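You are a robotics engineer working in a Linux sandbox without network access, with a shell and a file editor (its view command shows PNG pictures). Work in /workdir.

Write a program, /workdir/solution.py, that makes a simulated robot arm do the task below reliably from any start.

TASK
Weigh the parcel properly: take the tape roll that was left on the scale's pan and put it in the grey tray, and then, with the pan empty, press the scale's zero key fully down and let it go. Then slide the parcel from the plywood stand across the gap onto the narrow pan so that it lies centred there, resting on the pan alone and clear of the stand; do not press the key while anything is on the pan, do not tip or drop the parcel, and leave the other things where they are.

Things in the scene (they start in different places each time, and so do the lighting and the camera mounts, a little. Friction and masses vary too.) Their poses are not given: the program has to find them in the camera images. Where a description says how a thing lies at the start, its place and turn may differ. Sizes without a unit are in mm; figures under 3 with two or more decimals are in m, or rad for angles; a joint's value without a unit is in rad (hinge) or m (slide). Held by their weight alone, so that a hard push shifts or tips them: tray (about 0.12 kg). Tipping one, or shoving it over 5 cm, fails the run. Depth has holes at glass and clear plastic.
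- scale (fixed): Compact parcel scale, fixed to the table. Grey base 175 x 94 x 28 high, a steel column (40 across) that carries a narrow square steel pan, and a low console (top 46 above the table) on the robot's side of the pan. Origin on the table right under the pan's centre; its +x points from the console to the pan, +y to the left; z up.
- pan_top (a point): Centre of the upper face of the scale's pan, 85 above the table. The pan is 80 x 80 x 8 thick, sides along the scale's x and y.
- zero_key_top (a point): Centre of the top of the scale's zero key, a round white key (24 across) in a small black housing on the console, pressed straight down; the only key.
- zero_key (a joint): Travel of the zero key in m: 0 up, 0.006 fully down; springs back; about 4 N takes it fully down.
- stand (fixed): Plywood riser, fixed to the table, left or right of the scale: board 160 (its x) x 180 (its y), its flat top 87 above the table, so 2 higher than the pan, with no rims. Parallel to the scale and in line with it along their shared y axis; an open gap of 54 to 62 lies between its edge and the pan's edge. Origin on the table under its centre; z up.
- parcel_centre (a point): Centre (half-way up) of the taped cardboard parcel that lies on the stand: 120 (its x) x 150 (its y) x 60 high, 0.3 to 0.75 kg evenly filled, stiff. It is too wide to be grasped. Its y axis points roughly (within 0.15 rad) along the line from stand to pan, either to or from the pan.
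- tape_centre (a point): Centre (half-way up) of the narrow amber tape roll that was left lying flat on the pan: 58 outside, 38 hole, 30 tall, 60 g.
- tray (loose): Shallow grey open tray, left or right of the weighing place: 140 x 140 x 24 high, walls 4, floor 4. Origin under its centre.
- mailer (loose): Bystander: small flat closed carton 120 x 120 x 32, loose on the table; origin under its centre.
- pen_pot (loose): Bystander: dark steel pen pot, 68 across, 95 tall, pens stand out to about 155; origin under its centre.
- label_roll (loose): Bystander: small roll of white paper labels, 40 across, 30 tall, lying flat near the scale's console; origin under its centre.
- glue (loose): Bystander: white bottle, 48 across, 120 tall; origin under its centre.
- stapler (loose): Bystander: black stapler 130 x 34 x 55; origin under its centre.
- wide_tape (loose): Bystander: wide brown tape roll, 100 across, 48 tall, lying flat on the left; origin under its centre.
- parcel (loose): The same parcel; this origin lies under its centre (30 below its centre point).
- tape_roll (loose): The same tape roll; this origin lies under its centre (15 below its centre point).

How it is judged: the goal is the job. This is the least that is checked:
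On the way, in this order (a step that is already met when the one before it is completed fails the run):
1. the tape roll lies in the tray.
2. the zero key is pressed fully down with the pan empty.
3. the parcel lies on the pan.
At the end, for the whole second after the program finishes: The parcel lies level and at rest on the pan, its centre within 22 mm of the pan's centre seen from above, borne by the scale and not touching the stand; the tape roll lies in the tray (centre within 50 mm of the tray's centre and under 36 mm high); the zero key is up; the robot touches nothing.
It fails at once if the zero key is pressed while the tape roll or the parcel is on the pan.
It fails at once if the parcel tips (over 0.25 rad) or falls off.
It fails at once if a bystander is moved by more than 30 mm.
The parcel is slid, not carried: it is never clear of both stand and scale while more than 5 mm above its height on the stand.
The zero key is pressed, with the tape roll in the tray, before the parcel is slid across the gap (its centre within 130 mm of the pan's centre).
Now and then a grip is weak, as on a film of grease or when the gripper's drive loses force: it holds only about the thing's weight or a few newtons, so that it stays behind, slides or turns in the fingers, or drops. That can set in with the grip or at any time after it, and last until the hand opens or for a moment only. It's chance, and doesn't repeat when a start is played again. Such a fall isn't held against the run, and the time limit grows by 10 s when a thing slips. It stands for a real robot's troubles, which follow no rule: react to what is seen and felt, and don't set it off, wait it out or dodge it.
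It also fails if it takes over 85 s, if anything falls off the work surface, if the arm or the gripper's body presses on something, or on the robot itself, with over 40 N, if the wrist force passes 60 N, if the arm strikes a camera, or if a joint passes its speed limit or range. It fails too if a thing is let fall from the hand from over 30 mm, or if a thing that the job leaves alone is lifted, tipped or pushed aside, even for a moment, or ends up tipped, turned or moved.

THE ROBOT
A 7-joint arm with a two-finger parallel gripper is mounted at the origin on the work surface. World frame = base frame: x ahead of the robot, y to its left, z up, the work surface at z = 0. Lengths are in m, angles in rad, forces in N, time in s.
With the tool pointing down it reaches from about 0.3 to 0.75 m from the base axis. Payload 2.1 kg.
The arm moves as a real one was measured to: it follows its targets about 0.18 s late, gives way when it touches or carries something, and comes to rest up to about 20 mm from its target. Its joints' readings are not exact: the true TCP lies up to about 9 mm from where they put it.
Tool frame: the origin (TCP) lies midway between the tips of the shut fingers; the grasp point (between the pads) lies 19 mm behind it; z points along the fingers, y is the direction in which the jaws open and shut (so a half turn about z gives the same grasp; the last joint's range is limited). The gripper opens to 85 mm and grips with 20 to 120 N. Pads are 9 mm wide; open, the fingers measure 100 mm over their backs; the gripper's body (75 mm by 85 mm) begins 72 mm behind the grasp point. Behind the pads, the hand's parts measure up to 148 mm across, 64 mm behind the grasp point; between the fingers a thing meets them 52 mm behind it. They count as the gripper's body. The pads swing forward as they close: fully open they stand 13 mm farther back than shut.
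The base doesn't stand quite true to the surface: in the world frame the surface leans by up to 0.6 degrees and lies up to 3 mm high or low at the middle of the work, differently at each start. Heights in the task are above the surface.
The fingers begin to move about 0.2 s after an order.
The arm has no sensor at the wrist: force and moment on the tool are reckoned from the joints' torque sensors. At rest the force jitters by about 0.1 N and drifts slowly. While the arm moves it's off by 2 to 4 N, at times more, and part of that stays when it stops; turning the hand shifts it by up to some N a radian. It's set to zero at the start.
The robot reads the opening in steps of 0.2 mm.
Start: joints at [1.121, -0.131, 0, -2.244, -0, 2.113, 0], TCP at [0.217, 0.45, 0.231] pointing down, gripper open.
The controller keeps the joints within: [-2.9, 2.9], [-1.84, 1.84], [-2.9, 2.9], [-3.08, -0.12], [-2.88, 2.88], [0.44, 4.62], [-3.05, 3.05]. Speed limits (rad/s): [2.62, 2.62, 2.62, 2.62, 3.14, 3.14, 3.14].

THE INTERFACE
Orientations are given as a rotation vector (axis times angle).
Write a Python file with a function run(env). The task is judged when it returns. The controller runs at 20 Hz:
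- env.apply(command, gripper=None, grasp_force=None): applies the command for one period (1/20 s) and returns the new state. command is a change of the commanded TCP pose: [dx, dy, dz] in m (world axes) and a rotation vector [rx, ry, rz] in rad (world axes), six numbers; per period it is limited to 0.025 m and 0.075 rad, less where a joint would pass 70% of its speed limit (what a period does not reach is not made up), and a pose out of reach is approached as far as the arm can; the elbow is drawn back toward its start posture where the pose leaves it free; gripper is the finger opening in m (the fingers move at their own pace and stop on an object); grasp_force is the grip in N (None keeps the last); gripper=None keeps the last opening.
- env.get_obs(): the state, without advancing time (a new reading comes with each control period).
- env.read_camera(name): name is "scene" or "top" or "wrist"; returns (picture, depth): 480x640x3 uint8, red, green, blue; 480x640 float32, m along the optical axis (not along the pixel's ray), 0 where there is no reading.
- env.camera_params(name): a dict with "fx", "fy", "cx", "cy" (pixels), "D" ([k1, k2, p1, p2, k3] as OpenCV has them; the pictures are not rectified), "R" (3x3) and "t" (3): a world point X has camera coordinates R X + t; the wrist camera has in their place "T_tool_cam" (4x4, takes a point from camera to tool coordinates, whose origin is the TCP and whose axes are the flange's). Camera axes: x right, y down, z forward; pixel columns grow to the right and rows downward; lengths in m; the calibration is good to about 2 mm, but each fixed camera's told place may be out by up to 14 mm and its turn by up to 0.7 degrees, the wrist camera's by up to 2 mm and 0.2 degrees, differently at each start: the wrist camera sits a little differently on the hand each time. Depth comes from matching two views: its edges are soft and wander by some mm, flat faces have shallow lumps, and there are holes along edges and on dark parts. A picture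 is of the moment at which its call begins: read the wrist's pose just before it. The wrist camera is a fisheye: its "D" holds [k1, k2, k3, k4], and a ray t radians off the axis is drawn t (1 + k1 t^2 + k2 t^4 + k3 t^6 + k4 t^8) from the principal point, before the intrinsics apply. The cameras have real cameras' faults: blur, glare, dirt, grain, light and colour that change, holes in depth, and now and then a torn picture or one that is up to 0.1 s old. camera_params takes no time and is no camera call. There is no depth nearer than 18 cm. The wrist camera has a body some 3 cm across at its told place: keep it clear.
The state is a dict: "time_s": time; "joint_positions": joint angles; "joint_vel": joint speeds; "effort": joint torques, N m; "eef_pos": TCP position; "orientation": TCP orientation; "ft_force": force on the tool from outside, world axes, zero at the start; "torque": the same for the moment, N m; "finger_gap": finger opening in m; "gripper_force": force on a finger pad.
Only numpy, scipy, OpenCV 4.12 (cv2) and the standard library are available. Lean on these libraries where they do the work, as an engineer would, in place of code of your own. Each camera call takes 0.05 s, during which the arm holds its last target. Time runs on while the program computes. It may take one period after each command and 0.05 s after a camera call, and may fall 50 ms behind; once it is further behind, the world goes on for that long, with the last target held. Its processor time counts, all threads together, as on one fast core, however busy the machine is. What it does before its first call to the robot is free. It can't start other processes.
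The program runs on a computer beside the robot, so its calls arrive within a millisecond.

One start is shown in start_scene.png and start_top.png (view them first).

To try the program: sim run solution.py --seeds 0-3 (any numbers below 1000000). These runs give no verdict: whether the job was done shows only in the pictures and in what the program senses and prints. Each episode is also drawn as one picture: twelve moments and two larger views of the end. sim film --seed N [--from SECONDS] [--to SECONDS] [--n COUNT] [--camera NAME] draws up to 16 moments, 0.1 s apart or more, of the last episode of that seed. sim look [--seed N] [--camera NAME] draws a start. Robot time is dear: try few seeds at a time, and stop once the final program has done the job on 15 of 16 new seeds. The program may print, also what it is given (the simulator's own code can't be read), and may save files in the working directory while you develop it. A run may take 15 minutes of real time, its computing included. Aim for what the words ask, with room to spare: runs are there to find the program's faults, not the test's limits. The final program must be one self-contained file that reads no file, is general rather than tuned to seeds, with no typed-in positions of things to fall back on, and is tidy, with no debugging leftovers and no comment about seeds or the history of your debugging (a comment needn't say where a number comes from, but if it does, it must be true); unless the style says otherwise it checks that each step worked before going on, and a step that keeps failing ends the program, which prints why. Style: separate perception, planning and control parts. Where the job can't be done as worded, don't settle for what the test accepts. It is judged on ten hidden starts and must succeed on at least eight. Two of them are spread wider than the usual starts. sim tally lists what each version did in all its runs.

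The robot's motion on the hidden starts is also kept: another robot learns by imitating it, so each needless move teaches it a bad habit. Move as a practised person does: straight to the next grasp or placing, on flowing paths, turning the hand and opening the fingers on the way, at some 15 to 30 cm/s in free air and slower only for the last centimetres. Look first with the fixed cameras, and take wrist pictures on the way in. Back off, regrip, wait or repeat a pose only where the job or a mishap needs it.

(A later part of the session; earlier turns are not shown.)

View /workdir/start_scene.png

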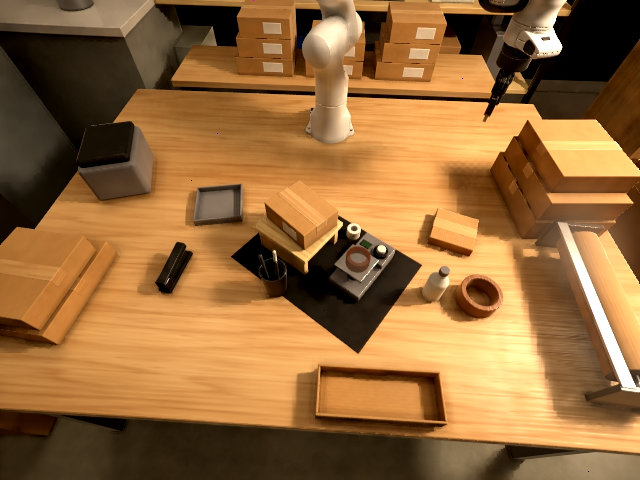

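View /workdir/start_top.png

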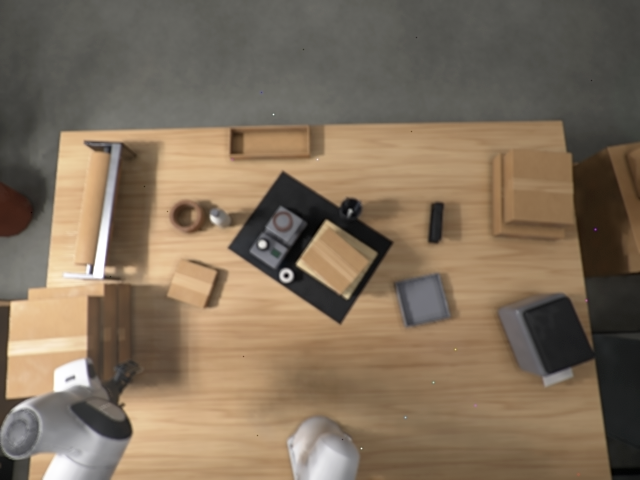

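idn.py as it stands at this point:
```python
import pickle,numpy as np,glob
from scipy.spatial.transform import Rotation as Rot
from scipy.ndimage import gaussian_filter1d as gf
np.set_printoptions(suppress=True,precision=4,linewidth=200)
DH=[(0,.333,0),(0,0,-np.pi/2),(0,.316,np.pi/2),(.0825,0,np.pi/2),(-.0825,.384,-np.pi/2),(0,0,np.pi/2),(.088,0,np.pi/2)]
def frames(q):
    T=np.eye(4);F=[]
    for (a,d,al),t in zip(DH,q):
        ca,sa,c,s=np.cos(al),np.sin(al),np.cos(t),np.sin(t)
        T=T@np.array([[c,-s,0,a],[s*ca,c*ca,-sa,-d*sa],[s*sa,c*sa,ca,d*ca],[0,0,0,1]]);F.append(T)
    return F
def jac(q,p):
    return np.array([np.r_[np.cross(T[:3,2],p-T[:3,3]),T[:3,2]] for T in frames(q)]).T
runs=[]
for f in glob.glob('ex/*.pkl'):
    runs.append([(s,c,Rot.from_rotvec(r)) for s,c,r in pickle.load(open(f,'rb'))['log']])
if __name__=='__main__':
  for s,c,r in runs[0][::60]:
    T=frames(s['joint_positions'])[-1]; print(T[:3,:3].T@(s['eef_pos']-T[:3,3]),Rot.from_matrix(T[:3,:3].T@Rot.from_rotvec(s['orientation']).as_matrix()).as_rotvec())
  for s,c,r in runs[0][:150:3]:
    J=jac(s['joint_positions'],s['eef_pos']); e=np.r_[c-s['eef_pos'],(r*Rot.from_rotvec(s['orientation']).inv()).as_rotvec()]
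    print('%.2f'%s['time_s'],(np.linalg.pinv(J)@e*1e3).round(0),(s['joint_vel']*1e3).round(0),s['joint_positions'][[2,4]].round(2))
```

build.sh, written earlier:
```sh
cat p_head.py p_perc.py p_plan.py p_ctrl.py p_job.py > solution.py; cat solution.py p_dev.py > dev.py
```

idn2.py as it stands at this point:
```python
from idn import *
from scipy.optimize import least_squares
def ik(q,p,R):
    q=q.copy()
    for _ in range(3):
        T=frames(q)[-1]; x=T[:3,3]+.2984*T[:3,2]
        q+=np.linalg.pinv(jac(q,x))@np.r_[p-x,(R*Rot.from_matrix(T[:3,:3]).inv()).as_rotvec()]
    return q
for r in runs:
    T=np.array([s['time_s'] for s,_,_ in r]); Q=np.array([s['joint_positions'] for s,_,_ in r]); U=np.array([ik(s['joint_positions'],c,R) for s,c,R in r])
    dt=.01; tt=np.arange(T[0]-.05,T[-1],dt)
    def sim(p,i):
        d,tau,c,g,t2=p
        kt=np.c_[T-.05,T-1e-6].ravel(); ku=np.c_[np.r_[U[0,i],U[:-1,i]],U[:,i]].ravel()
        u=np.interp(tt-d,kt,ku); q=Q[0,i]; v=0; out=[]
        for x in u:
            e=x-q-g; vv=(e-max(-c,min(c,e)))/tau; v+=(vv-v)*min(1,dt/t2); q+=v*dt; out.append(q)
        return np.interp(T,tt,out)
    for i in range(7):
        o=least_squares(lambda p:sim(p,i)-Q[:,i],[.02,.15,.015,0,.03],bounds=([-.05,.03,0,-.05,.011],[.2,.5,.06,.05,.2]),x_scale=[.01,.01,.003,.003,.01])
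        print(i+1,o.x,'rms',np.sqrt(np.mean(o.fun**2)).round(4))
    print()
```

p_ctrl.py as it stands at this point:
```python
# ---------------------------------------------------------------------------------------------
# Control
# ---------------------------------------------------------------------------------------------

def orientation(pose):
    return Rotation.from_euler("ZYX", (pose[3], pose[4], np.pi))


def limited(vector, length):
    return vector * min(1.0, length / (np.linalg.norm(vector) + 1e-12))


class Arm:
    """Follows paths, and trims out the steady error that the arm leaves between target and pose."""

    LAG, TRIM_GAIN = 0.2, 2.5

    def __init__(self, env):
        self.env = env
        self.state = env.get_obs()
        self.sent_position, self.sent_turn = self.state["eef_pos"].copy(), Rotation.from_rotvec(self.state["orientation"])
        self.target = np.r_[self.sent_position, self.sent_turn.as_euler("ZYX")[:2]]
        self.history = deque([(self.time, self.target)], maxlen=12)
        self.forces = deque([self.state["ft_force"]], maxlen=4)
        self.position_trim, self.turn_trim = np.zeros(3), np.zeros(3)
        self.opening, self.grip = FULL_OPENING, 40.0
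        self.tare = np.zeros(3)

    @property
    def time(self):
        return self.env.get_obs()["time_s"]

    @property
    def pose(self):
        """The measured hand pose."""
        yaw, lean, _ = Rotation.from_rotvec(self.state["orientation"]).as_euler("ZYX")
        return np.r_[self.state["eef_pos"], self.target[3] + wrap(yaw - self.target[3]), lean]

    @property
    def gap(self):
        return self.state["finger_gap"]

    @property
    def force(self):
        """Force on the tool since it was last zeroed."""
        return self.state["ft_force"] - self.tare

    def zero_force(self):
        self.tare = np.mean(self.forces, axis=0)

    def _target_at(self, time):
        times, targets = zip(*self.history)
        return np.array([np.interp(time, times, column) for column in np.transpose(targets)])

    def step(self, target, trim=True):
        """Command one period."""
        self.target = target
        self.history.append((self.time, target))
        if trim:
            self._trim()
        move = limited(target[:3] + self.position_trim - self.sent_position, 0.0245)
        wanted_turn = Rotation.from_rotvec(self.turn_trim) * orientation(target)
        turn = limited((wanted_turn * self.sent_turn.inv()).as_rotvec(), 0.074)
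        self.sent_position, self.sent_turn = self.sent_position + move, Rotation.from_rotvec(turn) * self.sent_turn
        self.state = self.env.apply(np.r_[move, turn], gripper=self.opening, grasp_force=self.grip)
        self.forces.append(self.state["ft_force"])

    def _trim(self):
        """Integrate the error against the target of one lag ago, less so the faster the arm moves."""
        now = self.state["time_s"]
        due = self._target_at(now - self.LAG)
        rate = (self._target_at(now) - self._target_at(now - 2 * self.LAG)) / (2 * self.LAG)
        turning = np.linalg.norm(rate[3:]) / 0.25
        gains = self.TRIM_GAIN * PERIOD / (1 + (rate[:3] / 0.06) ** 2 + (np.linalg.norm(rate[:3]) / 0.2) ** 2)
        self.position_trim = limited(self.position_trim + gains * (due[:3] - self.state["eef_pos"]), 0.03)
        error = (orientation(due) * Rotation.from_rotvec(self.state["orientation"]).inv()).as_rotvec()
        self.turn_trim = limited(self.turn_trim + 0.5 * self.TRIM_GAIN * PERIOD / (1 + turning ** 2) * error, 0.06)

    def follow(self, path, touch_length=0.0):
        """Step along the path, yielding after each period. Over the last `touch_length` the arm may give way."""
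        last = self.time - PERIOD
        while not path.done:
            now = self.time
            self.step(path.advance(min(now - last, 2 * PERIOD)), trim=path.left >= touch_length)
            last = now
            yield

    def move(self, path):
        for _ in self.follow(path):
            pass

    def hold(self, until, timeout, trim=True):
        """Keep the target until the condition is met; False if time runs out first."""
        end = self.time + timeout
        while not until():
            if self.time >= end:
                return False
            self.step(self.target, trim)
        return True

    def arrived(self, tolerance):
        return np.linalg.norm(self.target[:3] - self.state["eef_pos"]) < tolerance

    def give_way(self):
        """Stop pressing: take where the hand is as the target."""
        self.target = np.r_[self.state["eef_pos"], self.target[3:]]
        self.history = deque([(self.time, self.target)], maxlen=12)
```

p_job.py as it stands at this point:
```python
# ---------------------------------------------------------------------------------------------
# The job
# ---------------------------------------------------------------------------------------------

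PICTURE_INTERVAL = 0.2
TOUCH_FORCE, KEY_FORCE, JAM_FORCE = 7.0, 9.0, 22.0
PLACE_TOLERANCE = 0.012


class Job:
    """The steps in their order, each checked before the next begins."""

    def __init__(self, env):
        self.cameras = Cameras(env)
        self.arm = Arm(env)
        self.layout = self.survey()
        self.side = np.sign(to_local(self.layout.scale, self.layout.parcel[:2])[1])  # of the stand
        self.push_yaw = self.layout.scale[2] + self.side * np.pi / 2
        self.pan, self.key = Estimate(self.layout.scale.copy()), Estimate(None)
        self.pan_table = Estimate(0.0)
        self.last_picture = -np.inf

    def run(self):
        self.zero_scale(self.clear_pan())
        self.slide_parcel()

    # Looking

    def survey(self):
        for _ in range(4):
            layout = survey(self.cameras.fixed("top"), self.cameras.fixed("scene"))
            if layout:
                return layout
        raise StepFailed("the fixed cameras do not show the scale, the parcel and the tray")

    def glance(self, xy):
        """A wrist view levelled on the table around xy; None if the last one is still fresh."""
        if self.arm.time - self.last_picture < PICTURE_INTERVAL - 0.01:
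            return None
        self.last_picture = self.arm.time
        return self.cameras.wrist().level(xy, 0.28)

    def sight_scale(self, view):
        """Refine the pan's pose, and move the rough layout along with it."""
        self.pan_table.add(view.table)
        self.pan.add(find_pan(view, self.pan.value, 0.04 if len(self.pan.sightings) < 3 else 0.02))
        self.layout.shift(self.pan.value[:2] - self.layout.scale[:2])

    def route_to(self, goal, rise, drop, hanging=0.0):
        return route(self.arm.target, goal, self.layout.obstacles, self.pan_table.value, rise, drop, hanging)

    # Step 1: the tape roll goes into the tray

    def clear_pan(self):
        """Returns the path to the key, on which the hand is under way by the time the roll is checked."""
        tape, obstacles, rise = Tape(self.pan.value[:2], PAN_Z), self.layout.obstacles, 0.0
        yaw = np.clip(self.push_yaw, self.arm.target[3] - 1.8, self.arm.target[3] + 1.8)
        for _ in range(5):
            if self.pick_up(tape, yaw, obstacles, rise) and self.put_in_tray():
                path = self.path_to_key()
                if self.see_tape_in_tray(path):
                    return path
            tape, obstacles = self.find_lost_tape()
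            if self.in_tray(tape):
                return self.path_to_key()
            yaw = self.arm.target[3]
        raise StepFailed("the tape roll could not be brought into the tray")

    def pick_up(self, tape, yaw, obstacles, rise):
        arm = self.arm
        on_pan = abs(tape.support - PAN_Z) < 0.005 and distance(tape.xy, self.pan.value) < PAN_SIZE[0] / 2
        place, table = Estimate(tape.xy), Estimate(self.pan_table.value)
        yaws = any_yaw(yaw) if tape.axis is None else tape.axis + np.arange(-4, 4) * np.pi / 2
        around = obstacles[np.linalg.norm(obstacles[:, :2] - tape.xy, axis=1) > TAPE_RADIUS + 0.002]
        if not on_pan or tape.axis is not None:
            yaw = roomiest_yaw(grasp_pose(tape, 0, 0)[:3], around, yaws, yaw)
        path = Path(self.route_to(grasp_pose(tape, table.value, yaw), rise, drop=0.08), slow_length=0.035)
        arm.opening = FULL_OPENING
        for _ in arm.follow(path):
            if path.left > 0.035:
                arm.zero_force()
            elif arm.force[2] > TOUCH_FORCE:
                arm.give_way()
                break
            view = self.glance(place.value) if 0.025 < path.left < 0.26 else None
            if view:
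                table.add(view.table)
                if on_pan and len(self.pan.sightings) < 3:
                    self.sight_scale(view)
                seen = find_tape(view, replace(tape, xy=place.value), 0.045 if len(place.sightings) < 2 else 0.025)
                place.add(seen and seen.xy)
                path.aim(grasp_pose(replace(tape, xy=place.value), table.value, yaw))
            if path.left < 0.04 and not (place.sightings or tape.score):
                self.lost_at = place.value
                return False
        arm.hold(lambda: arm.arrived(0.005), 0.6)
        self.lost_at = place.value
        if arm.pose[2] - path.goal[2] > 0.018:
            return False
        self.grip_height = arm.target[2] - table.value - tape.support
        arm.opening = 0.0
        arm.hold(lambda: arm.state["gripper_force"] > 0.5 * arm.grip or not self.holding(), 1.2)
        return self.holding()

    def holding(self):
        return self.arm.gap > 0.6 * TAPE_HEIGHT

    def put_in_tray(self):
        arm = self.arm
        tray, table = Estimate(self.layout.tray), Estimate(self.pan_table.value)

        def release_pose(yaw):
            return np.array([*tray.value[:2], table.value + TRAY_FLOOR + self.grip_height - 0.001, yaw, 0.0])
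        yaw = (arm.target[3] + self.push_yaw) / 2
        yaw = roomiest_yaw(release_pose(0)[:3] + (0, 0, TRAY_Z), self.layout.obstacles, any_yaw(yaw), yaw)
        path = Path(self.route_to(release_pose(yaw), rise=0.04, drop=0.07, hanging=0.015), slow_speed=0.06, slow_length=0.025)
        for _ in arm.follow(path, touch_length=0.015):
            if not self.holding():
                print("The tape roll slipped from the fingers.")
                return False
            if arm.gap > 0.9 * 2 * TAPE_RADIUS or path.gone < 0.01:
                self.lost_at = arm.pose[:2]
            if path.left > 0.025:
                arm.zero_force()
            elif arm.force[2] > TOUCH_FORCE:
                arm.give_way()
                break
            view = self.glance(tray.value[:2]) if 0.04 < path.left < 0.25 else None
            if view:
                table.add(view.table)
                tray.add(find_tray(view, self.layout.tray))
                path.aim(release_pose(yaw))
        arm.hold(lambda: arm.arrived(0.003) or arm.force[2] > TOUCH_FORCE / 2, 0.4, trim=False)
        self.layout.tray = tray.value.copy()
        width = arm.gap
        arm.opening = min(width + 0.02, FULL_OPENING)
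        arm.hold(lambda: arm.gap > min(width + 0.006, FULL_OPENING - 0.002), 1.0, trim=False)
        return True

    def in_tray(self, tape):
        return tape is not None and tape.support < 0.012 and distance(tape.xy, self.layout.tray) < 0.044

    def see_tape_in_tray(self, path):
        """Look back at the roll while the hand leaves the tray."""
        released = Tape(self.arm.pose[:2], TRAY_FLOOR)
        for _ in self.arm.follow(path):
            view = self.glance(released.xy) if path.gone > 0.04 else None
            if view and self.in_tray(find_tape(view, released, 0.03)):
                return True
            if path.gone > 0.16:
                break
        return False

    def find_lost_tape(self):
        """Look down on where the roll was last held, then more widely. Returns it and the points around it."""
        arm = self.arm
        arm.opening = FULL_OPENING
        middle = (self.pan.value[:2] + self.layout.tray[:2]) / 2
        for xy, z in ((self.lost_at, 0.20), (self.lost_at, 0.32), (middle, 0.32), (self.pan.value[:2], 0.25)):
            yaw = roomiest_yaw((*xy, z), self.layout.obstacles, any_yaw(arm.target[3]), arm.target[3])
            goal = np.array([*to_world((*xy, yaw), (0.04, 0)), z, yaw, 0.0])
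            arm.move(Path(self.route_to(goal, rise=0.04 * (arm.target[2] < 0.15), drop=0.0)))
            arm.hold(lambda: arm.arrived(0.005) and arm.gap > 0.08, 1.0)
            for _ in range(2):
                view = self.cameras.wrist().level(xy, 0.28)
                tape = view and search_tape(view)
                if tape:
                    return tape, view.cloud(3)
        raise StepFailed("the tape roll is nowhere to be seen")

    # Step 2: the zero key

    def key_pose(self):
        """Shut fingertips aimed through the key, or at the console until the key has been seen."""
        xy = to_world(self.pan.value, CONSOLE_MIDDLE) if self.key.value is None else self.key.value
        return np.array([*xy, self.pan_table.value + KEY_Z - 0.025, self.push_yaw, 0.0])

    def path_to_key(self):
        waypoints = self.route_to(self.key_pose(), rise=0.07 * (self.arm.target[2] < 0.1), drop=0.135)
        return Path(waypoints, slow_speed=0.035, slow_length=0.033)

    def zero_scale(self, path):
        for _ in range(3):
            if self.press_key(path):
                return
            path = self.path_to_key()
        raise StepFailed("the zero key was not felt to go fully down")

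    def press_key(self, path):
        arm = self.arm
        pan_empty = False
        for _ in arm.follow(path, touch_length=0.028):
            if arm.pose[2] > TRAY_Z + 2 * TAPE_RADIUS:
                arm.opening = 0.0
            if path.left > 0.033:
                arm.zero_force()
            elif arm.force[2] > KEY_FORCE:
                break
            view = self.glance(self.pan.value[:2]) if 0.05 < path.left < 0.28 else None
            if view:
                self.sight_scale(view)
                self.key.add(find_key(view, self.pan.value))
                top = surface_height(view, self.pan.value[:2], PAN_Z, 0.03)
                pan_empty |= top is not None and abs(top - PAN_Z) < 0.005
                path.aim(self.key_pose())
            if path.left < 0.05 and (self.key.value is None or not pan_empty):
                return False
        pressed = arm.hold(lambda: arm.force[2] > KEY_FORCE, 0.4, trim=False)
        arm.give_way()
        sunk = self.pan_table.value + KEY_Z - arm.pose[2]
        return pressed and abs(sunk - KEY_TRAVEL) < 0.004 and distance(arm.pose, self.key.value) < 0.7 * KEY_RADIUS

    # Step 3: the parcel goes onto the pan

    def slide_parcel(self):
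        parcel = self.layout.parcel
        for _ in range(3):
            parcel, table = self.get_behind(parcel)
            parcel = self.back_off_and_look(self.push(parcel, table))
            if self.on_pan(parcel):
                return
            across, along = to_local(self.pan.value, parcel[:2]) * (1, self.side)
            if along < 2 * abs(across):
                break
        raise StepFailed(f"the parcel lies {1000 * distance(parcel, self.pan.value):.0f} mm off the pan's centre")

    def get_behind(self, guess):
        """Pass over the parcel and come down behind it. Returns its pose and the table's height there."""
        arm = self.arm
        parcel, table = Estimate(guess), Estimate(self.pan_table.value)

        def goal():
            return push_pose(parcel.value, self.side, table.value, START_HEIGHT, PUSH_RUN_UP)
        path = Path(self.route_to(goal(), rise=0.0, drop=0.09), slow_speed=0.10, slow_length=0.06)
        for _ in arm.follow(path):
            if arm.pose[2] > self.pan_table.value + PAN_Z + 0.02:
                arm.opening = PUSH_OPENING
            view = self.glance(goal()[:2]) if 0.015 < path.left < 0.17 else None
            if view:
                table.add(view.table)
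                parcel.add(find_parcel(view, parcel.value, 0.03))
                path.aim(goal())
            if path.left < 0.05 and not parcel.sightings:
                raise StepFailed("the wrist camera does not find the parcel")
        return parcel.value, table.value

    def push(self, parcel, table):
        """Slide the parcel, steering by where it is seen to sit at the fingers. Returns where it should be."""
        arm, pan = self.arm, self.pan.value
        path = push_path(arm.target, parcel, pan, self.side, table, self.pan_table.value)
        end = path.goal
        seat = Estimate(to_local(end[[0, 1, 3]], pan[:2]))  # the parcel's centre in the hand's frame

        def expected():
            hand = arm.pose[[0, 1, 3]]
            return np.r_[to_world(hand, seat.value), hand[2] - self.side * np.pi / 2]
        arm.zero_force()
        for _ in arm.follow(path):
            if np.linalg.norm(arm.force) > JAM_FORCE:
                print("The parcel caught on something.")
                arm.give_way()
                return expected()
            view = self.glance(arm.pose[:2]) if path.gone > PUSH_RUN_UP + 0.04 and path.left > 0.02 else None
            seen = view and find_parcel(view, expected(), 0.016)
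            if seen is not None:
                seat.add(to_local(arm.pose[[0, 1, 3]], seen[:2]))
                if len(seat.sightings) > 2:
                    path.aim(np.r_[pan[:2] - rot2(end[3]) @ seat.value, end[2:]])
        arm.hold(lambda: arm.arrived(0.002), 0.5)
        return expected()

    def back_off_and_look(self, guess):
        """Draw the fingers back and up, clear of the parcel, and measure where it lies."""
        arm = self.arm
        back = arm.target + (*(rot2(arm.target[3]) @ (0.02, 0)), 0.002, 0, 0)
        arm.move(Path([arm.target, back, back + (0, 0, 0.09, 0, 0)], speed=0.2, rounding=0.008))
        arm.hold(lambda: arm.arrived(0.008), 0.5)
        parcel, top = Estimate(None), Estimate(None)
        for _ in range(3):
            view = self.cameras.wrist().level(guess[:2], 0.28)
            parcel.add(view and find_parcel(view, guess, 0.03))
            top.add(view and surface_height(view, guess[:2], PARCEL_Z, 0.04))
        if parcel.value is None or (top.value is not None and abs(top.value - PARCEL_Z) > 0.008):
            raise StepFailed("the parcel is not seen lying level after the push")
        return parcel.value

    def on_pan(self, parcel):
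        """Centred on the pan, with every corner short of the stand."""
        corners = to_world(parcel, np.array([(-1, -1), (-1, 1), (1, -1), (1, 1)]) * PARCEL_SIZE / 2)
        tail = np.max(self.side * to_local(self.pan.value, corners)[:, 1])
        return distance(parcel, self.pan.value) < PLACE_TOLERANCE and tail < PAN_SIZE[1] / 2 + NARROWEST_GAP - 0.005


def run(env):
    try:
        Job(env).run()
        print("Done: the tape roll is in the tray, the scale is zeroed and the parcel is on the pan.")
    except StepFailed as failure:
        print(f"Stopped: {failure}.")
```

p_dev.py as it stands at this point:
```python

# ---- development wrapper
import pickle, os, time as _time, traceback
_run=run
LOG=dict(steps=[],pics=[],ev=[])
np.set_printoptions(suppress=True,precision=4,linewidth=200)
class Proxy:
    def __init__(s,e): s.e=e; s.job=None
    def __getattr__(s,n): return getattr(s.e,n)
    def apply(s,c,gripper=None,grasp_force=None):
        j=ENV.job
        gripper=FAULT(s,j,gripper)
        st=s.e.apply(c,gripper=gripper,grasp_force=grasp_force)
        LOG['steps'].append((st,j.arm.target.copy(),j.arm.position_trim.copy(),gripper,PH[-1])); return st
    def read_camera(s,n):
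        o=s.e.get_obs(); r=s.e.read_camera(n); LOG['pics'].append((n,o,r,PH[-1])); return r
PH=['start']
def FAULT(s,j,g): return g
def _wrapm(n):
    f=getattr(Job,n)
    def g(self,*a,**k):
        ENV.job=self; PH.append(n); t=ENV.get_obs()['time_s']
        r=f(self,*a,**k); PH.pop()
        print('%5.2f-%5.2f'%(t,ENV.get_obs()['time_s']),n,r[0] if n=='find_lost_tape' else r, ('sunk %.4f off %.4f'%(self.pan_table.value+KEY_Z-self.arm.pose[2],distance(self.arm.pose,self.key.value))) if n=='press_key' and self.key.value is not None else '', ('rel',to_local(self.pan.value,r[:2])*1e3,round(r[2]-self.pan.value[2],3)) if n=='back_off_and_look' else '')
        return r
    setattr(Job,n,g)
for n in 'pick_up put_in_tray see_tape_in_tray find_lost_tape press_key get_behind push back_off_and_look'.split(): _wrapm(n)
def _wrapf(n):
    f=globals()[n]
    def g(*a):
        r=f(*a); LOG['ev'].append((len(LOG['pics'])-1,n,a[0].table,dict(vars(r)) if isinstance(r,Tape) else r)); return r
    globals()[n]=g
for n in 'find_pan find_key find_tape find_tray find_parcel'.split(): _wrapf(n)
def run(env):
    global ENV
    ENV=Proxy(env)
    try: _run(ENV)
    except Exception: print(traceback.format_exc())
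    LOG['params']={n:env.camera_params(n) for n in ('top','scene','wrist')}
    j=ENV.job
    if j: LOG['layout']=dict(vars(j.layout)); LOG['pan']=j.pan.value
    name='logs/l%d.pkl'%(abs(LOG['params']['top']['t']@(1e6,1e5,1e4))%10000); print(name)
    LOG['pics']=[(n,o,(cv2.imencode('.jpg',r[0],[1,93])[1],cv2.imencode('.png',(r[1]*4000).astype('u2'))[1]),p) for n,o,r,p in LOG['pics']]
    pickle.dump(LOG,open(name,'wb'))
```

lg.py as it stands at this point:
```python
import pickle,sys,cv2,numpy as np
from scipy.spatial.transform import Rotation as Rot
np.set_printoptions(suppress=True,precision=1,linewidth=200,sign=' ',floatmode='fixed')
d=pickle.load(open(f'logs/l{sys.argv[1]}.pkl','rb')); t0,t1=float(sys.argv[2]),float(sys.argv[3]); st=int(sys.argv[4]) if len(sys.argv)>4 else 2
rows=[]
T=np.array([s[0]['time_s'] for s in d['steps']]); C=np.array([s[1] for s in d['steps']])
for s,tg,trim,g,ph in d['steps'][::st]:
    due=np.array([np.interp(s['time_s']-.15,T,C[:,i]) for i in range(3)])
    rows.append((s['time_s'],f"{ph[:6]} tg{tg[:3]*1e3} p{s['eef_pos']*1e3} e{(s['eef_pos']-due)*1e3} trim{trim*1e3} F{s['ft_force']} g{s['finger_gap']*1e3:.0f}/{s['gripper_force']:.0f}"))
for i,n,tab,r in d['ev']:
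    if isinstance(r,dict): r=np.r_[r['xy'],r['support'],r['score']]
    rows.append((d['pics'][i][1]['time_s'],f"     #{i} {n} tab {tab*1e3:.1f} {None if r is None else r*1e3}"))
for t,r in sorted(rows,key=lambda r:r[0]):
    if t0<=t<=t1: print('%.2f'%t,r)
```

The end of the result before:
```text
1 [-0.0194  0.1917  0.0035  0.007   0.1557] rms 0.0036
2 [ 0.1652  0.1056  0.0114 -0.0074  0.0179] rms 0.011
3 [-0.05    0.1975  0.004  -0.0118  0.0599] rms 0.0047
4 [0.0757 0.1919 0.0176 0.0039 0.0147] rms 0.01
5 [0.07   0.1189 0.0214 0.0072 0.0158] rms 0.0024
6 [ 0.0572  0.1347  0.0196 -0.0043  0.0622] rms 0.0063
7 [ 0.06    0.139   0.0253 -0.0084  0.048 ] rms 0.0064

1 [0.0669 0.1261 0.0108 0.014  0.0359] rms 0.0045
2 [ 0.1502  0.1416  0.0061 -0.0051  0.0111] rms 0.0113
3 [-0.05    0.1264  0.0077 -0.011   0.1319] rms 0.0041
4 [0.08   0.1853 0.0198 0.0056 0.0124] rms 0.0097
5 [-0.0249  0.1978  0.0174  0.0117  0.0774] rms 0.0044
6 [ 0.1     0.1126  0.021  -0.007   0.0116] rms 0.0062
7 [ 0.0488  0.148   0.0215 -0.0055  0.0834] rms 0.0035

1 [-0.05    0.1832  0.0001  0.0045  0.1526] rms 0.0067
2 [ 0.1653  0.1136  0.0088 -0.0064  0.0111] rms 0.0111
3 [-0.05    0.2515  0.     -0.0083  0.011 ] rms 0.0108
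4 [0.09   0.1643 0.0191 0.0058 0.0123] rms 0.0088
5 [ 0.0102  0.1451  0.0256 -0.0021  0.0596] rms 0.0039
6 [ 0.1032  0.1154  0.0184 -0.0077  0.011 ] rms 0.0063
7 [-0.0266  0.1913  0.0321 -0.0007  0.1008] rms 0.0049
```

```bash
cd /workdir; cat > idn3.py <<'E'
from idn import *
import cv2
exec(open('idn2.py').read().split('for r in runs')[0])
r=runs[0]
T=np.array([s['time_s'] for s,_,_ in r]); Q=np.array([s['joint_positions'] for s,_,_ in r]); U=np.array([ik(s['joint_positions'],c,R) for s,c,R in r])
V=np.array([s['joint_vel'] for s,_,_ in r])
im=np.full((1400,1600,3),255,'u1')
def pl(y,i,c): cv2.polylines(im,[np.c_[T*110,100+200*i-y*2500].astype('i4')],False,c,1,cv2.LINE_AA)
for i in range(7):
    pl(T*0,i,(200,200,200)); pl(V[:,i]*.06,i,(255,0,0)); pl(np.interp(T-.16,T,U[:,i])-Q[:,i],i,(0,0,255))
cv2.imwrite('m.png',im)
E
python3 idn3.py
```

View /workdir/m.png

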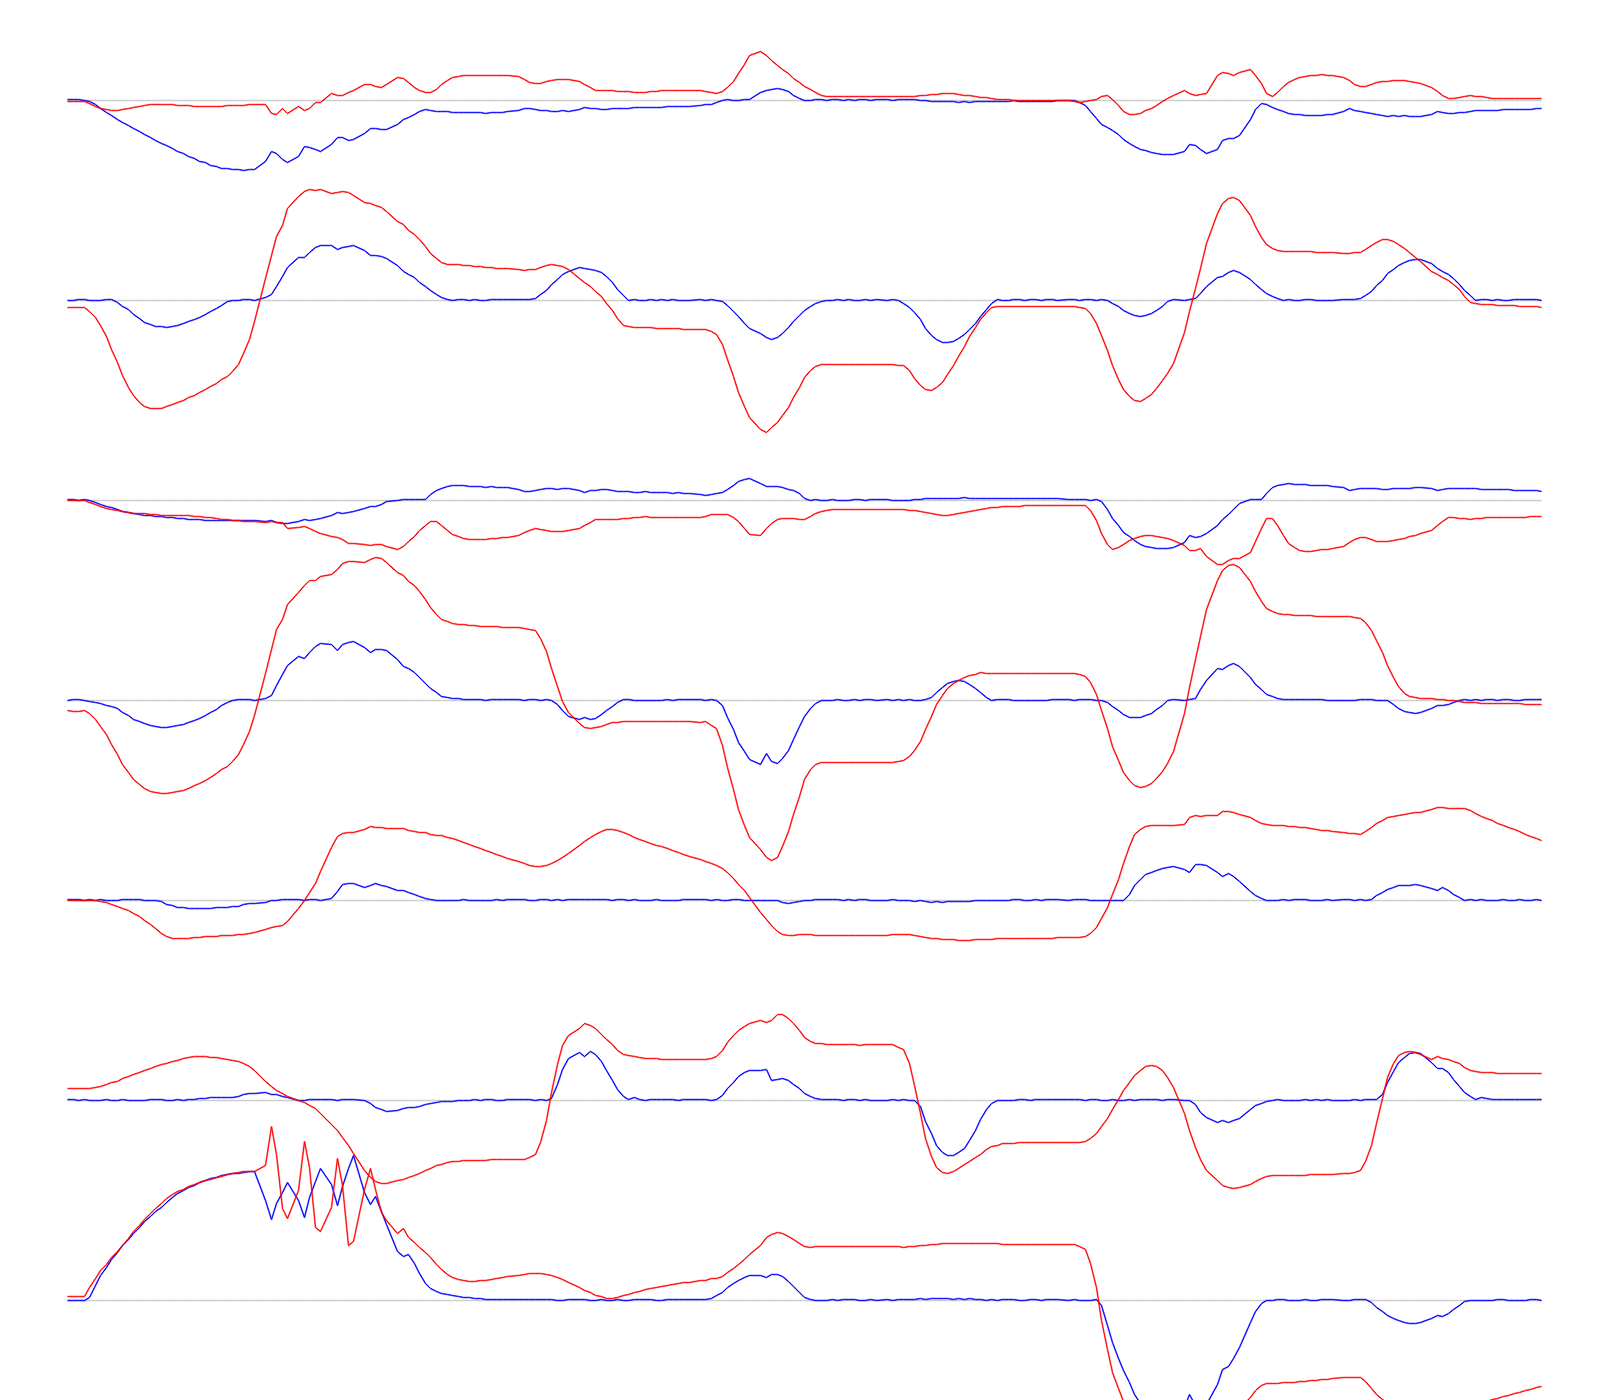

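```bash
cd /workdir; cat > idn4.py <<'E'
exec(open('idn2.py').read().split('for r in runs')[0])
data=[]
for r in runs:
    T=np.array([s['time_s'] for s,_,_ in r]); Q=np.array([s['joint_positions'] for s,_,_ in r]); U=np.array([ik(s['joint_positions'],c,R) for s,c,R in r])
    V=np.array([s['joint_vel'] for s,_,_ in r]); A=gf(np.gradient(V,T,axis=0),1,axis=0)
    J0=np.array([jac(q,frames(q)[-1][:3,3]) for q in Q]); J1=np.array([jac(q,frames(q)[-1][:3,3]+frames(q)[-1][:3,2]) for q in Q])
    data.append((T,Q,U,V,A,J0,J1))
names='delay L kx kr dx dr m'.split()
def res(p,show=False):
    d,L,kx,kr,dx,dr,m=p[:7]; kq,dq,f,g,nz=p[7:42].reshape(5,7); out=[]
    for T,Q,U,V,A,J0,J1 in data:
        J=J0+L*(J1-J0); Jt=J.transpose(0,2,1)
        K=Jt@np.diag([kx]*3+[kr]*3)@J+np.diag(kq); D=Jt@np.diag([dx]*3+[dr]*3)@J+np.diag(dq); M=Jt@np.diag([m]*3+[0]*3)@J
        E=np.array([np.interp(T-d,T,U[:,i]) for i in range(7)]).T-Q
        tau=(K@E[...,None]-D@V[...,None]-M@A[...,None])[...,0]-g
        e=np.where(abs(V)>.015,tau-f*np.sign(V),tau-np.clip(tau,-f,f))
        e=e/np.einsum('nii->ni',K)
        out.append(e)
    out=np.vstack(out)
    if show: print('rms',np.sqrt((out**2).mean(0)))
    return np.r_[out[:,[1,3,4,5,6]].ravel(),.5*out[:,[0,2]].ravel(),(kq-p0[7:14])*2e-4,(kx-400)*1e-2,nz,g*.003]
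p0=np.r_[.03,.107,400,15,37,2,3,[40,30,50,25,35,25,10],[4,6,5,5,3,2,1],[.8]*7,[0]*14]
res(p0,True)
o=least_squares(res,p0,x_scale=np.maximum(abs(p0),.1),loss='soft_l1',f_scale=.003); res(o.x,True)
print(dict(zip(names,o.x[:7].round(3)))); print(o.x[7:35].reshape(4,7)); np.save('fit.npy',o.x)
E
python3 idn4.py
```

```text
rms [0.0088 0.0074 0.0115 0.0076 0.0074 0.0033 0.0092]
rms [0.0017 0.0021 0.0021 0.0011 0.0047 0.0018 0.0026]
{'delay': np.float64(0.08), 'L': np.float64(0.144), 'kx': np.float64(400.0), 'kr': np.float64(13.755), 'dx': np.float64(39.315), 'dr': np.float64(1.638), 'm': np.float64(3.846)}
[[11.1442  5.0307  6.0231  9.6254  6.4217 21.2147  6.5168]
 [-0.3327  1.2053  0.3634  2.397   0.1942  1.5815  0.4764]
 [ 0.2811  0.6455 -0.0996  0.6711  0.3305  0.4886  0.4316]
 [-0.2706 -0.8481 -0.4062  0.7873  0.0574  0.1547 -0.0354]]
```

```bash
cd /workdir; python3 - <<'E'
s=open('p_ctrl.py').read()
a=s.index("class Arm:"); b=s.index("    @property\n    def time")
s=s[:a]+'''class FrictionModel:
    """Predicts how far dry friction in the joints holds the compliant arm back from its target.

    The springs and frictions were fitted to recordings of the arm in free motion.
    """

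    # Per joint: link length, offset and twist (modified Denavit-Hartenberg).
    LINKS = [(0, 0.333, 0), (0, 0, -np.pi / 2), (0, 0.316, np.pi / 2), (0.0825, 0, np.pi / 2),
             (-0.0825, 0.384, -np.pi / 2), (0, 0, np.pi / 2), (0.088, 0, np.pi / 2)]
    HAND_SPRINGS, HAND_SPRING_OFFSET = np.diag([400, 400, 400, 14, 14, 14]), 0.144
    JOINT_SPRINGS = np.diag([11, 5, 6, 9.6, 6.4, 21, 6.5])
    FRICTION = np.array([0.15, 0.60, 0.0, 0.63, 0.30, 0.46, 0.40])
    LOAD = np.array([0.0, -0.85, 0.0, 0.79, 0.0, 0.15, 0.0])
    REVERSAL = 0.003  # joint travel over which friction changes its sign

    def __init__(self):
        self.directions = np.zeros(7)

    def lead(self, state, twist):
        """Offset to add to the target pose, given the twist by which that has just moved."""
        frame, frames = np.eye(4), []
        for (a, d, alpha), q in zip(self.LINKS, state["joint_positions"]):
            link = np.eye(4)
            link[:3, :3] = Rotation.from_euler("XZ", (alpha, q)).as_matrix()
            link[:3, 3] = (a, -d * np.sin(alpha), d * np.cos(alpha))
            frame = frame @ link
            frames.append(frame)
        axes, origins = np.array(frames)[:, :3, 2], np.array(frames)[:, :3, 3]
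        at_tcp, at_spring = (np.c_[np.cross(axes, point - origins), axes].T
                             for point in (state["eef_pos"], origins[-1] + self.HAND_SPRING_OFFSET * axes[-1]))
        travel = np.linalg.pinv(at_tcp) @ twist
        self.directions += (np.sign(travel) - self.directions) * -np.expm1(-abs(travel) / self.REVERSAL)
        stiffness = at_spring.T @ self.HAND_SPRINGS @ at_spring + self.JOINT_SPRINGS
        return at_tcp @ np.linalg.solve(stiffness, self.FRICTION * self.directions + self.LOAD)


class Arm:
    """Follows paths: leads the target against friction, and feeds back the error that is left."""

    LAGS = (0.14, 0.22, 0.30)  # the arm's pose is about the mean of its targets this long ago
    GAIN, TRIM_GAIN = np.repeat([0.6, 0.0], 3), np.repeat([2.5, 1.2], 3)
    TRIM_LIMIT = np.repeat([0.025, 0.05], 3)

    def __init__(self, env):
        self.env = env
        self.state = env.get_obs()
        self.sent_position, self.sent_turn = self.state["eef_pos"].copy(), Rotation.from_rotvec(self.state["orientation"])
        self.target = np.r_[self.sent_position, self.sent_turn.as_euler("ZYX")[:2]]
        self.history = deque([(self.time, self.target)], maxlen=12)
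        self.friction, self.trim = FrictionModel(), np.zeros(6)
        self.forces, self.tare = deque([self.state["ft_force"]], maxlen=4), np.zeros(3)
        self.opening, self.grip = FULL_OPENING, 40.0

'''+s[b:]
a=s.index("    def _target_at"); b=s.index("    def follow")
s=s[:a]+'''    def _error(self):
        """Twist from the measured pose to where the lagging arm should be by now."""
        times, targets = zip(*self.history)
        moments = self.state["time_s"] - np.array(self.LAGS)
        due = np.array([np.interp(moments, times, column).mean() for column in np.transpose(targets)])
        return np.r_[due[:3] - self.state["eef_pos"],
                     (orientation(due) * Rotation.from_rotvec(self.state["orientation"]).inv()).as_rotvec()]

    def step(self, target, touching=False):
        """Command one period. While touching, the arm is left to give way in height."""
        self.state = self.env.get_obs()
        twist = np.r_[target[:3] - self.target[:3], (orientation(target) * orientation(self.target).inv()).as_rotvec()]
        self.target = target
        self.history.append((self.time, target))
        error = self._error() * (1, 1, not touching, 1, 1, 1)
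        pace = np.linalg.norm(np.r_[twist[:3], TURN_LENGTH * twist[3:]]) / PERIOD
        self.trim += self.TRIM_GAIN * PERIOD * error / (1 + (pace / 0.2) ** 2)
        self.trim = np.clip(self.trim, -self.TRIM_LIMIT, self.TRIM_LIMIT)
        offset = self.friction.lead(self.state, twist) + self.trim + self.GAIN * error
        move = limited(target[:3] + offset[:3] - self.sent_position, 0.0245)
        turn = limited((Rotation.from_rotvec(offset[3:]) * orientation(target) * self.sent_turn.inv()).as_rotvec(), 0.074)
        self.sent_position, self.sent_turn = self.sent_position + move, Rotation.from_rotvec(turn) * self.sent_turn
        self.state = self.env.apply(np.r_[move, turn], gripper=self.opening, grasp_force=self.grip)
        self.forces.append(self.state["ft_force"])

'''+s[b:]
s=s.replace("trim=path.left >= touch_length","touching=path.left < touch_length").replace("timeout, trim=True","timeout, touching=False").replace("self.step(self.target, trim)","self.step(self.target, touching)")
open('p_ctrl.py','w').write(s)
s=open('p_job.py').read().replace("trim=False","touching=True"); open('p_job.py','w').write(s)
s=open('p_dev.py').read().replace("j.arm.position_trim.copy(),gripper,PH[-1]));","j.arm.trim[:3].copy(),gripper,PH[-1])); LOG.setdefault('sent',[]).append((j.arm.sent_position.copy(),j.arm.sent_turn.as_rotvec()));"); open('p_dev.py','w').write(s)
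s=open('lg.py').read().replace("np.interp(s['time_s']-.15,T,C[:,i])","np.interp(s['time_s']-np.array([.09,.17,.25]),T,C[:,i]).mean()"); open('lg.py','w').write(s)
E
cat > pl.py <<'E'
import pickle,sys,cv2,numpy as np
ims=[]
for n in sys.argv[1:]:
    d=pickle.load(open(f'logs/l{n}.pkl','rb'))
    T=np.array([s[0]['time_s'] for s in d['steps']]); C=np.array([s[1] for s in d['steps']]); P=np.array([s[0]['eef_pos'] for s in d['steps']]); F=np.array([s[0]['ft_force'] for s in d['steps']])
    E=P-np.mean([[np.interp(T-l,T,C[:,i]) for i in range(3)] for l in (.09,.17,.25)],0).T
    im=np.full((400,1700,3),255,'u1'); sx=1690/max(T[-1],20)
    def pl(y,c): cv2.polylines(im,[np.c_[T*sx,y].astype('i4')],False,c,1,cv2.LINE_AA)
    for g in (-10,-5,0,5,10): pl(T*0+100-g*6,(215,215,215))
    for i,c in enumerate([(0,0,255),(0,160,0),(255,0,0)]): pl(100-E[:,i]*6000,c); pl(350-F[:,i]*3,c)
    pl(300-np.linalg.norm(np.gradient(P,T,axis=0),axis=1)*300,(0,0,0)); pl(300-P[:,2]*400,(200,0,200))
    last=None
    for t,s in zip(T,d['steps']):
        if s[4]!=last: last=s[4]; cv2.line(im,(int(t*sx),0),(int(t*sx),400),(150,150,150)); cv2.putText(im,last[:8],(int(t*sx)+2,12),0,.4,(0,0,0))
    ims.append(im)
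cv2.imwrite('m.png',np.vstack(ims))
E
sh build.sh; sim run dev.py --seeds 0-2 | tee out.txt; python3 pl.py $(grep -o 'logs/l[0-9]*' out.txt | tr -dc '0-9\n')
```

View /workdir/m.png

```text
seed 0: ran (17.31 s, 0.41 s of it while the program computed)
  peaks (forces smoothed over 0.04 s; joint_speed as a share of its limit): {'wrist_N': 10.02, 'joint_speed': 0.34}
  printed:
     0.31- 4.46 pick_up True  
     4.46- 7.21 put_in_tray True  
     7.21- 7.61 see_tape_in_tray True  
     7.61- 9.76 press_key True sunk 0.0077 off 0.0043 
     9.76-12.26 get_behind (array([ 0.4915, -0.1905, -0.317 ]), np.float64(0.004223025105786015))  
    12.26-14.76 push [ 0.5859 -0.0295 -0.4209]  
    14.76-15.81 back_off_and_look [ 0.5861 -0.034  -0.4209]  ('rel', array([ 1.5362, -5.1155]), np.float64(-0.001))
    Done: the tape roll is in the tray, the scale is zeroed and the parcel is on the pan.
    logs/l300.pkl
seed 1: ran (19.1 s, 0.45 s of it while the program computed)
  peaks (forces smoothed over 0.04 s; joint_speed as a share of its limit): {'wrist_N': 12.8, 'joint_speed': 0.49}
  printed:
     0.43- 4.08 pick_up True  
     4.08- 7.58 put_in_tray True  
     7.58- 7.98 see_tape_in_tray True  
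     7.98-11.18 press_key True sunk 0.0067 off 0.0023 
    11.18-13.68 get_behind (array([0.689 , 0.0387, 0.333 ]), np.float64(0.0027253545018449633))  
    13.68-16.63 push [0.6294 0.223  0.3354]  
    16.63-17.68 back_off_and_look [0.63   0.2211 0.3354]  ('rel', array([-1.6543, -1.6424]), np.float64(0.002))
    Done: the tape roll is in the tray, the scale is zeroed and the parcel is on the pan.
    logs/l7951.pkl
seed 2: ran (18.95 s, 0.65 s of it while the program computed)
  peaks (forces smoothed over 0.04 s; joint_speed as a share of its limit): {'wrist_N': 12.62, 'joint_speed': 0.35}
  printed:
     0.61- 4.71 pick_up True  
     4.71- 8.01 put_in_tray True  
     8.01- 8.41 see_tape_in_tray True  
     8.41-11.31 press_key True sunk 0.0065 off 0.0025 
    11.31-13.81 get_behind (array([ 0.4895, -0.1777, -0.467 ]), np.float64(-0.0022568413730739414))  
    13.81-16.46 push [ 0.5987 -0.0186 -0.5779]  
    16.46-17.51 back_off_and_look [ 0.5976 -0.0203 -0.5779]  ('rel', array([-0.5064, -3.1731]), np.float64(0.002))
    Done: the tape roll is in the tray, the scale is zeroed and the parcel is on the pan.
    logs/l6890.pkl
seed 0 drawn, picture: /workdir/pics/film_24_0.png
seed 1 drawn, picture: /workdir/pics/film_24_1.png
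seed 2 drawn, picture: /workdir/pics/film_24_2.png
3 run
```

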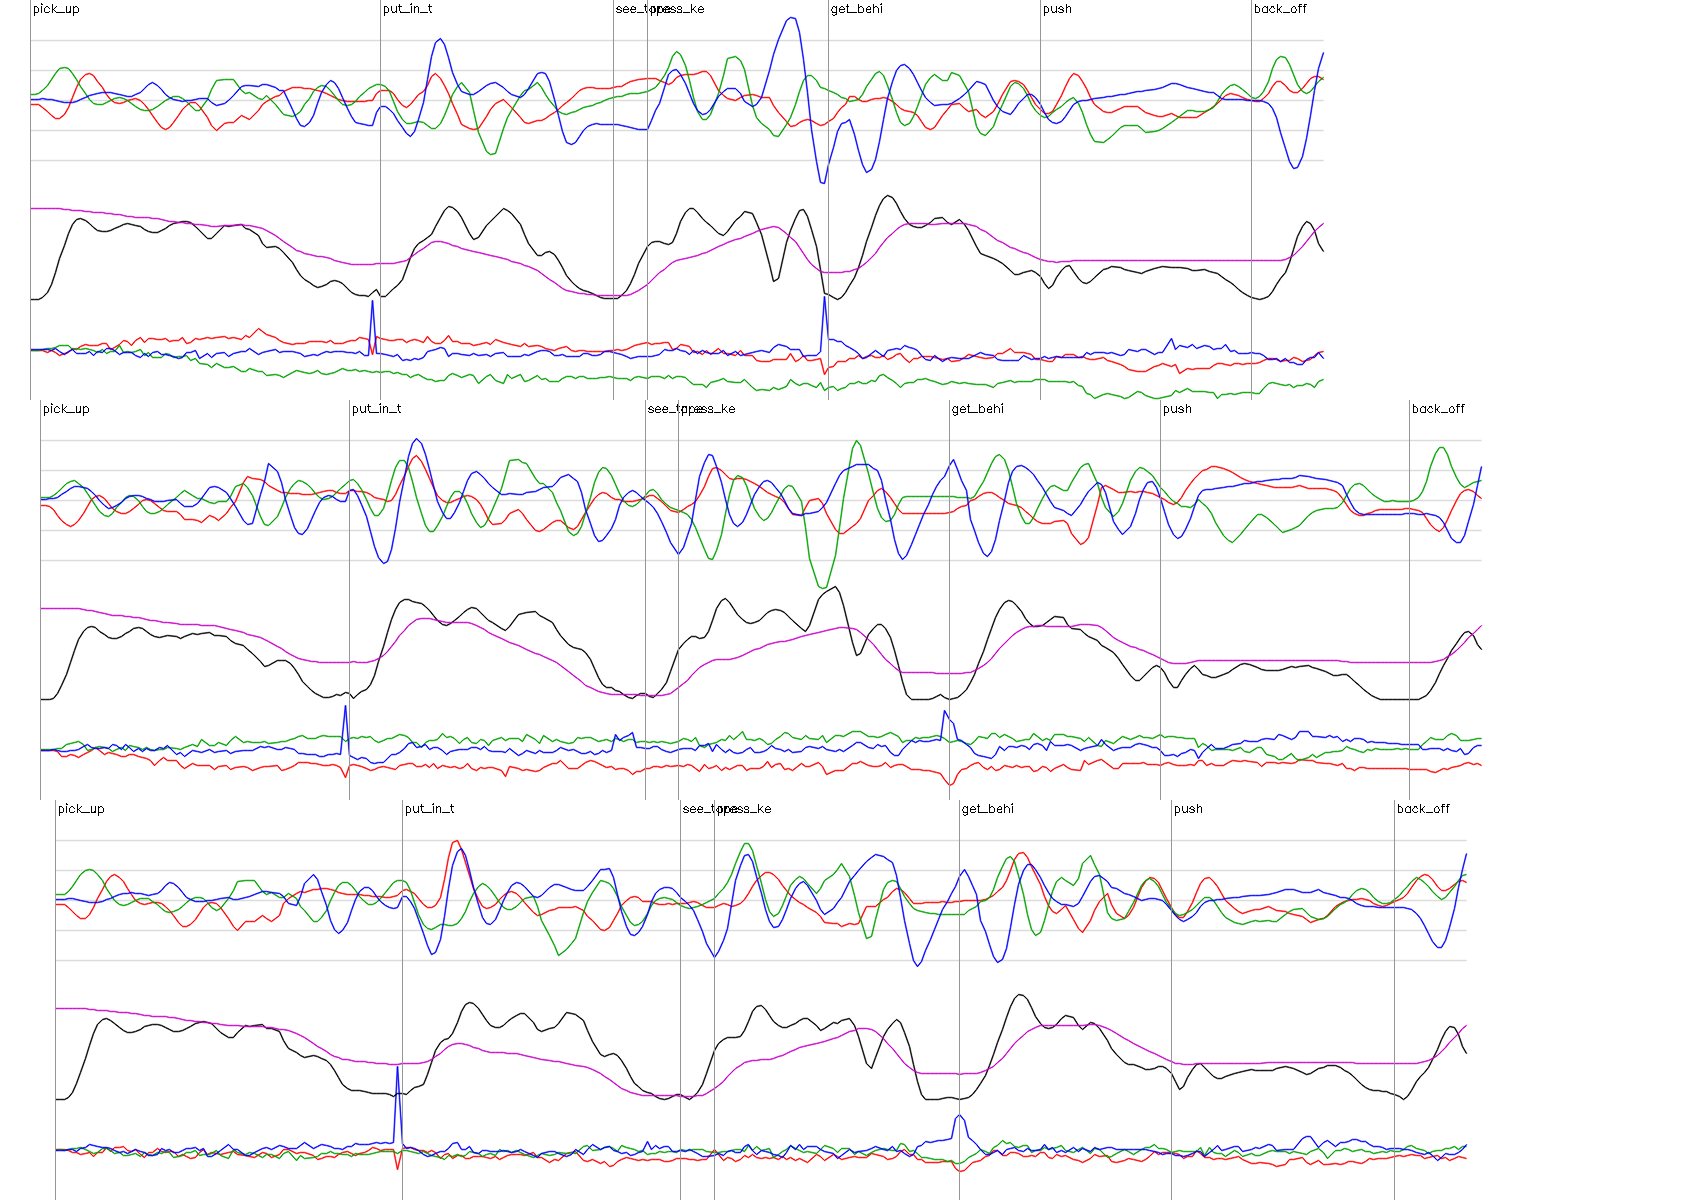

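```bash
cd /workdir; cat > idn5.py <<'E'
exec(open('idn2.py').read().split('for r in runs')[0])
import sys
data=[]
R2=[[(s,c,R,True) for s,c,R in r] for r in runs]
for n in sys.argv[1:]:
    d=pickle.load(open(f'logs/l{n}.pkl','rb')); R2.append([(s[0],c,Rot.from_rotvec(r),s[4] not in('push',) and not(s[0]['eef_pos'][2]<.105 and s[4]!='put_in_tray') and s[0]['eef_pos'][2]>.025) for s,(c,r) in zip(d['steps'],d['sent'])])
for r in R2:
    T=np.array([s[0]['time_s'] for s in r]); Q=np.array([s[0]['joint_positions'] for s in r]); U=np.array([ik(s['joint_positions'],c,R) for s,c,R,_ in r])
    V=np.array([s[0]['joint_vel'] for s in r]); A=np.gradient(V,T,axis=0); ok=np.array([s[3] for s in r])
    J0=np.array([jac(q,frames(q)[-1][:3,3]) for q in Q]); J1=np.array([jac(q,frames(q)[-1][:3,3]+frames(q)[-1][:3,2]) for q in Q])
    data.append((T,Q,U,V,A,J0,J1,ok))
names='delay L kx kr dx dr m'.split()
def res(p,show=False):
    d,L,kx,kr,dx,dr,m=p[:7]; kq,dq,f,g,iq=p[7:42].reshape(5,7); out=[]
    for T,Q,U,V,A,J0,J1,ok in data:
        J=J0+L*(J1-J0); Jt=J.transpose(0,2,1)
        K=Jt@np.diag([kx]*3+[kr]*3)@J+np.diag(kq); D=Jt@np.diag([dx]*3+[dr]*3)@J+np.diag(dq); M=J0.transpose(0,2,1)@np.diag([m]*3+[0]*3)@J0+np.diag(iq)
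        kt=np.c_[T-.05,T-1e-6].ravel()
        E=np.array([np.mean([np.interp(T-d+o,kt,np.c_[np.r_[U[0,i],U[:-1,i]],U[:,i]].ravel()) for o in (-.03,0,.03)],0) for i in range(7)]).T-Q
        tau=(K@E[...,None]-D@V[...,None]-M@A[...,None])[...,0]-g
        e=np.where(abs(V)>.015,tau-f*np.sign(V),tau-np.clip(tau,-f,f))
        e=e/np.einsum('nii->ni',K)
        out.append(e[ok])
        if show: print('rms',np.sqrt((e[ok]**2).mean(0)))
    out=np.vstack(out)
    return np.r_[out[:,[1,3,4,5,6]].ravel(),.5*out[:,[0,2]].ravel(),(kq-p0[7:14])*5e-4,(kx-400)*1e-2,g*.003]
p0=np.r_[.06,.107,400,15,37,2,3,[10]*7,[1]*7,[.5]*7,[0]*7,[.1]*7]
lo=np.r_[[0]*28,[-5]*7,[0]*7]
o=least_squares(res,p0,x_scale=np.maximum(abs(p0),.1),loss='soft_l1',f_scale=.003,bounds=(lo,np.inf)); res(o.x,True)
print(dict(zip(names,o.x[:7].round(3)))); print(o.x[7:42].reshape(5,7)); np.save('fit.npy',o.x)
E
python3 idn5.py 300 7951 6890
```

```text
rms [0.0014 0.0011 0.0018 0.0009 0.0013 0.0024 0.0009]
rms [0.0012 0.001  0.0017 0.0007 0.0051 0.0012 0.0012]
rms [0.0025 0.0009 0.0026 0.0007 0.0081 0.0017 0.002 ]
rms [0.0017 0.0017 0.002  0.0015 0.0034 0.0031 0.0012]
rms [0.0047 0.0015 0.0036 0.0038 0.0035 0.0028 0.0015]
rms [0.0016 0.0016 0.0021 0.0014 0.0034 0.0035 0.0012]
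{'delay': np.float64(0.082), 'L': np.float64(0.103), 'kx': np.float64(399.998), 'kr': np.float64(23.828), 'dx': np.float64(34.069), 'dr': np.float64(2.724), 'm': np.float64(4.098)}
[[ 7.0581 12.9883  7.7957 13.6186 21.0769 12.5449 10.3458]
 [ 0.3821  3.1058  0.      2.6305  0.229   0.4843  0.7768]
 [ 0.283   0.8666  0.1937  0.7278  0.8238  0.4451  0.6957]
 [-0.3734 -1.0596 -0.6194  0.8027  0.2975  0.1643 -0.0655]
 [ 0.      0.521   0.      0.      0.      0.0083  0.007 ]]
```

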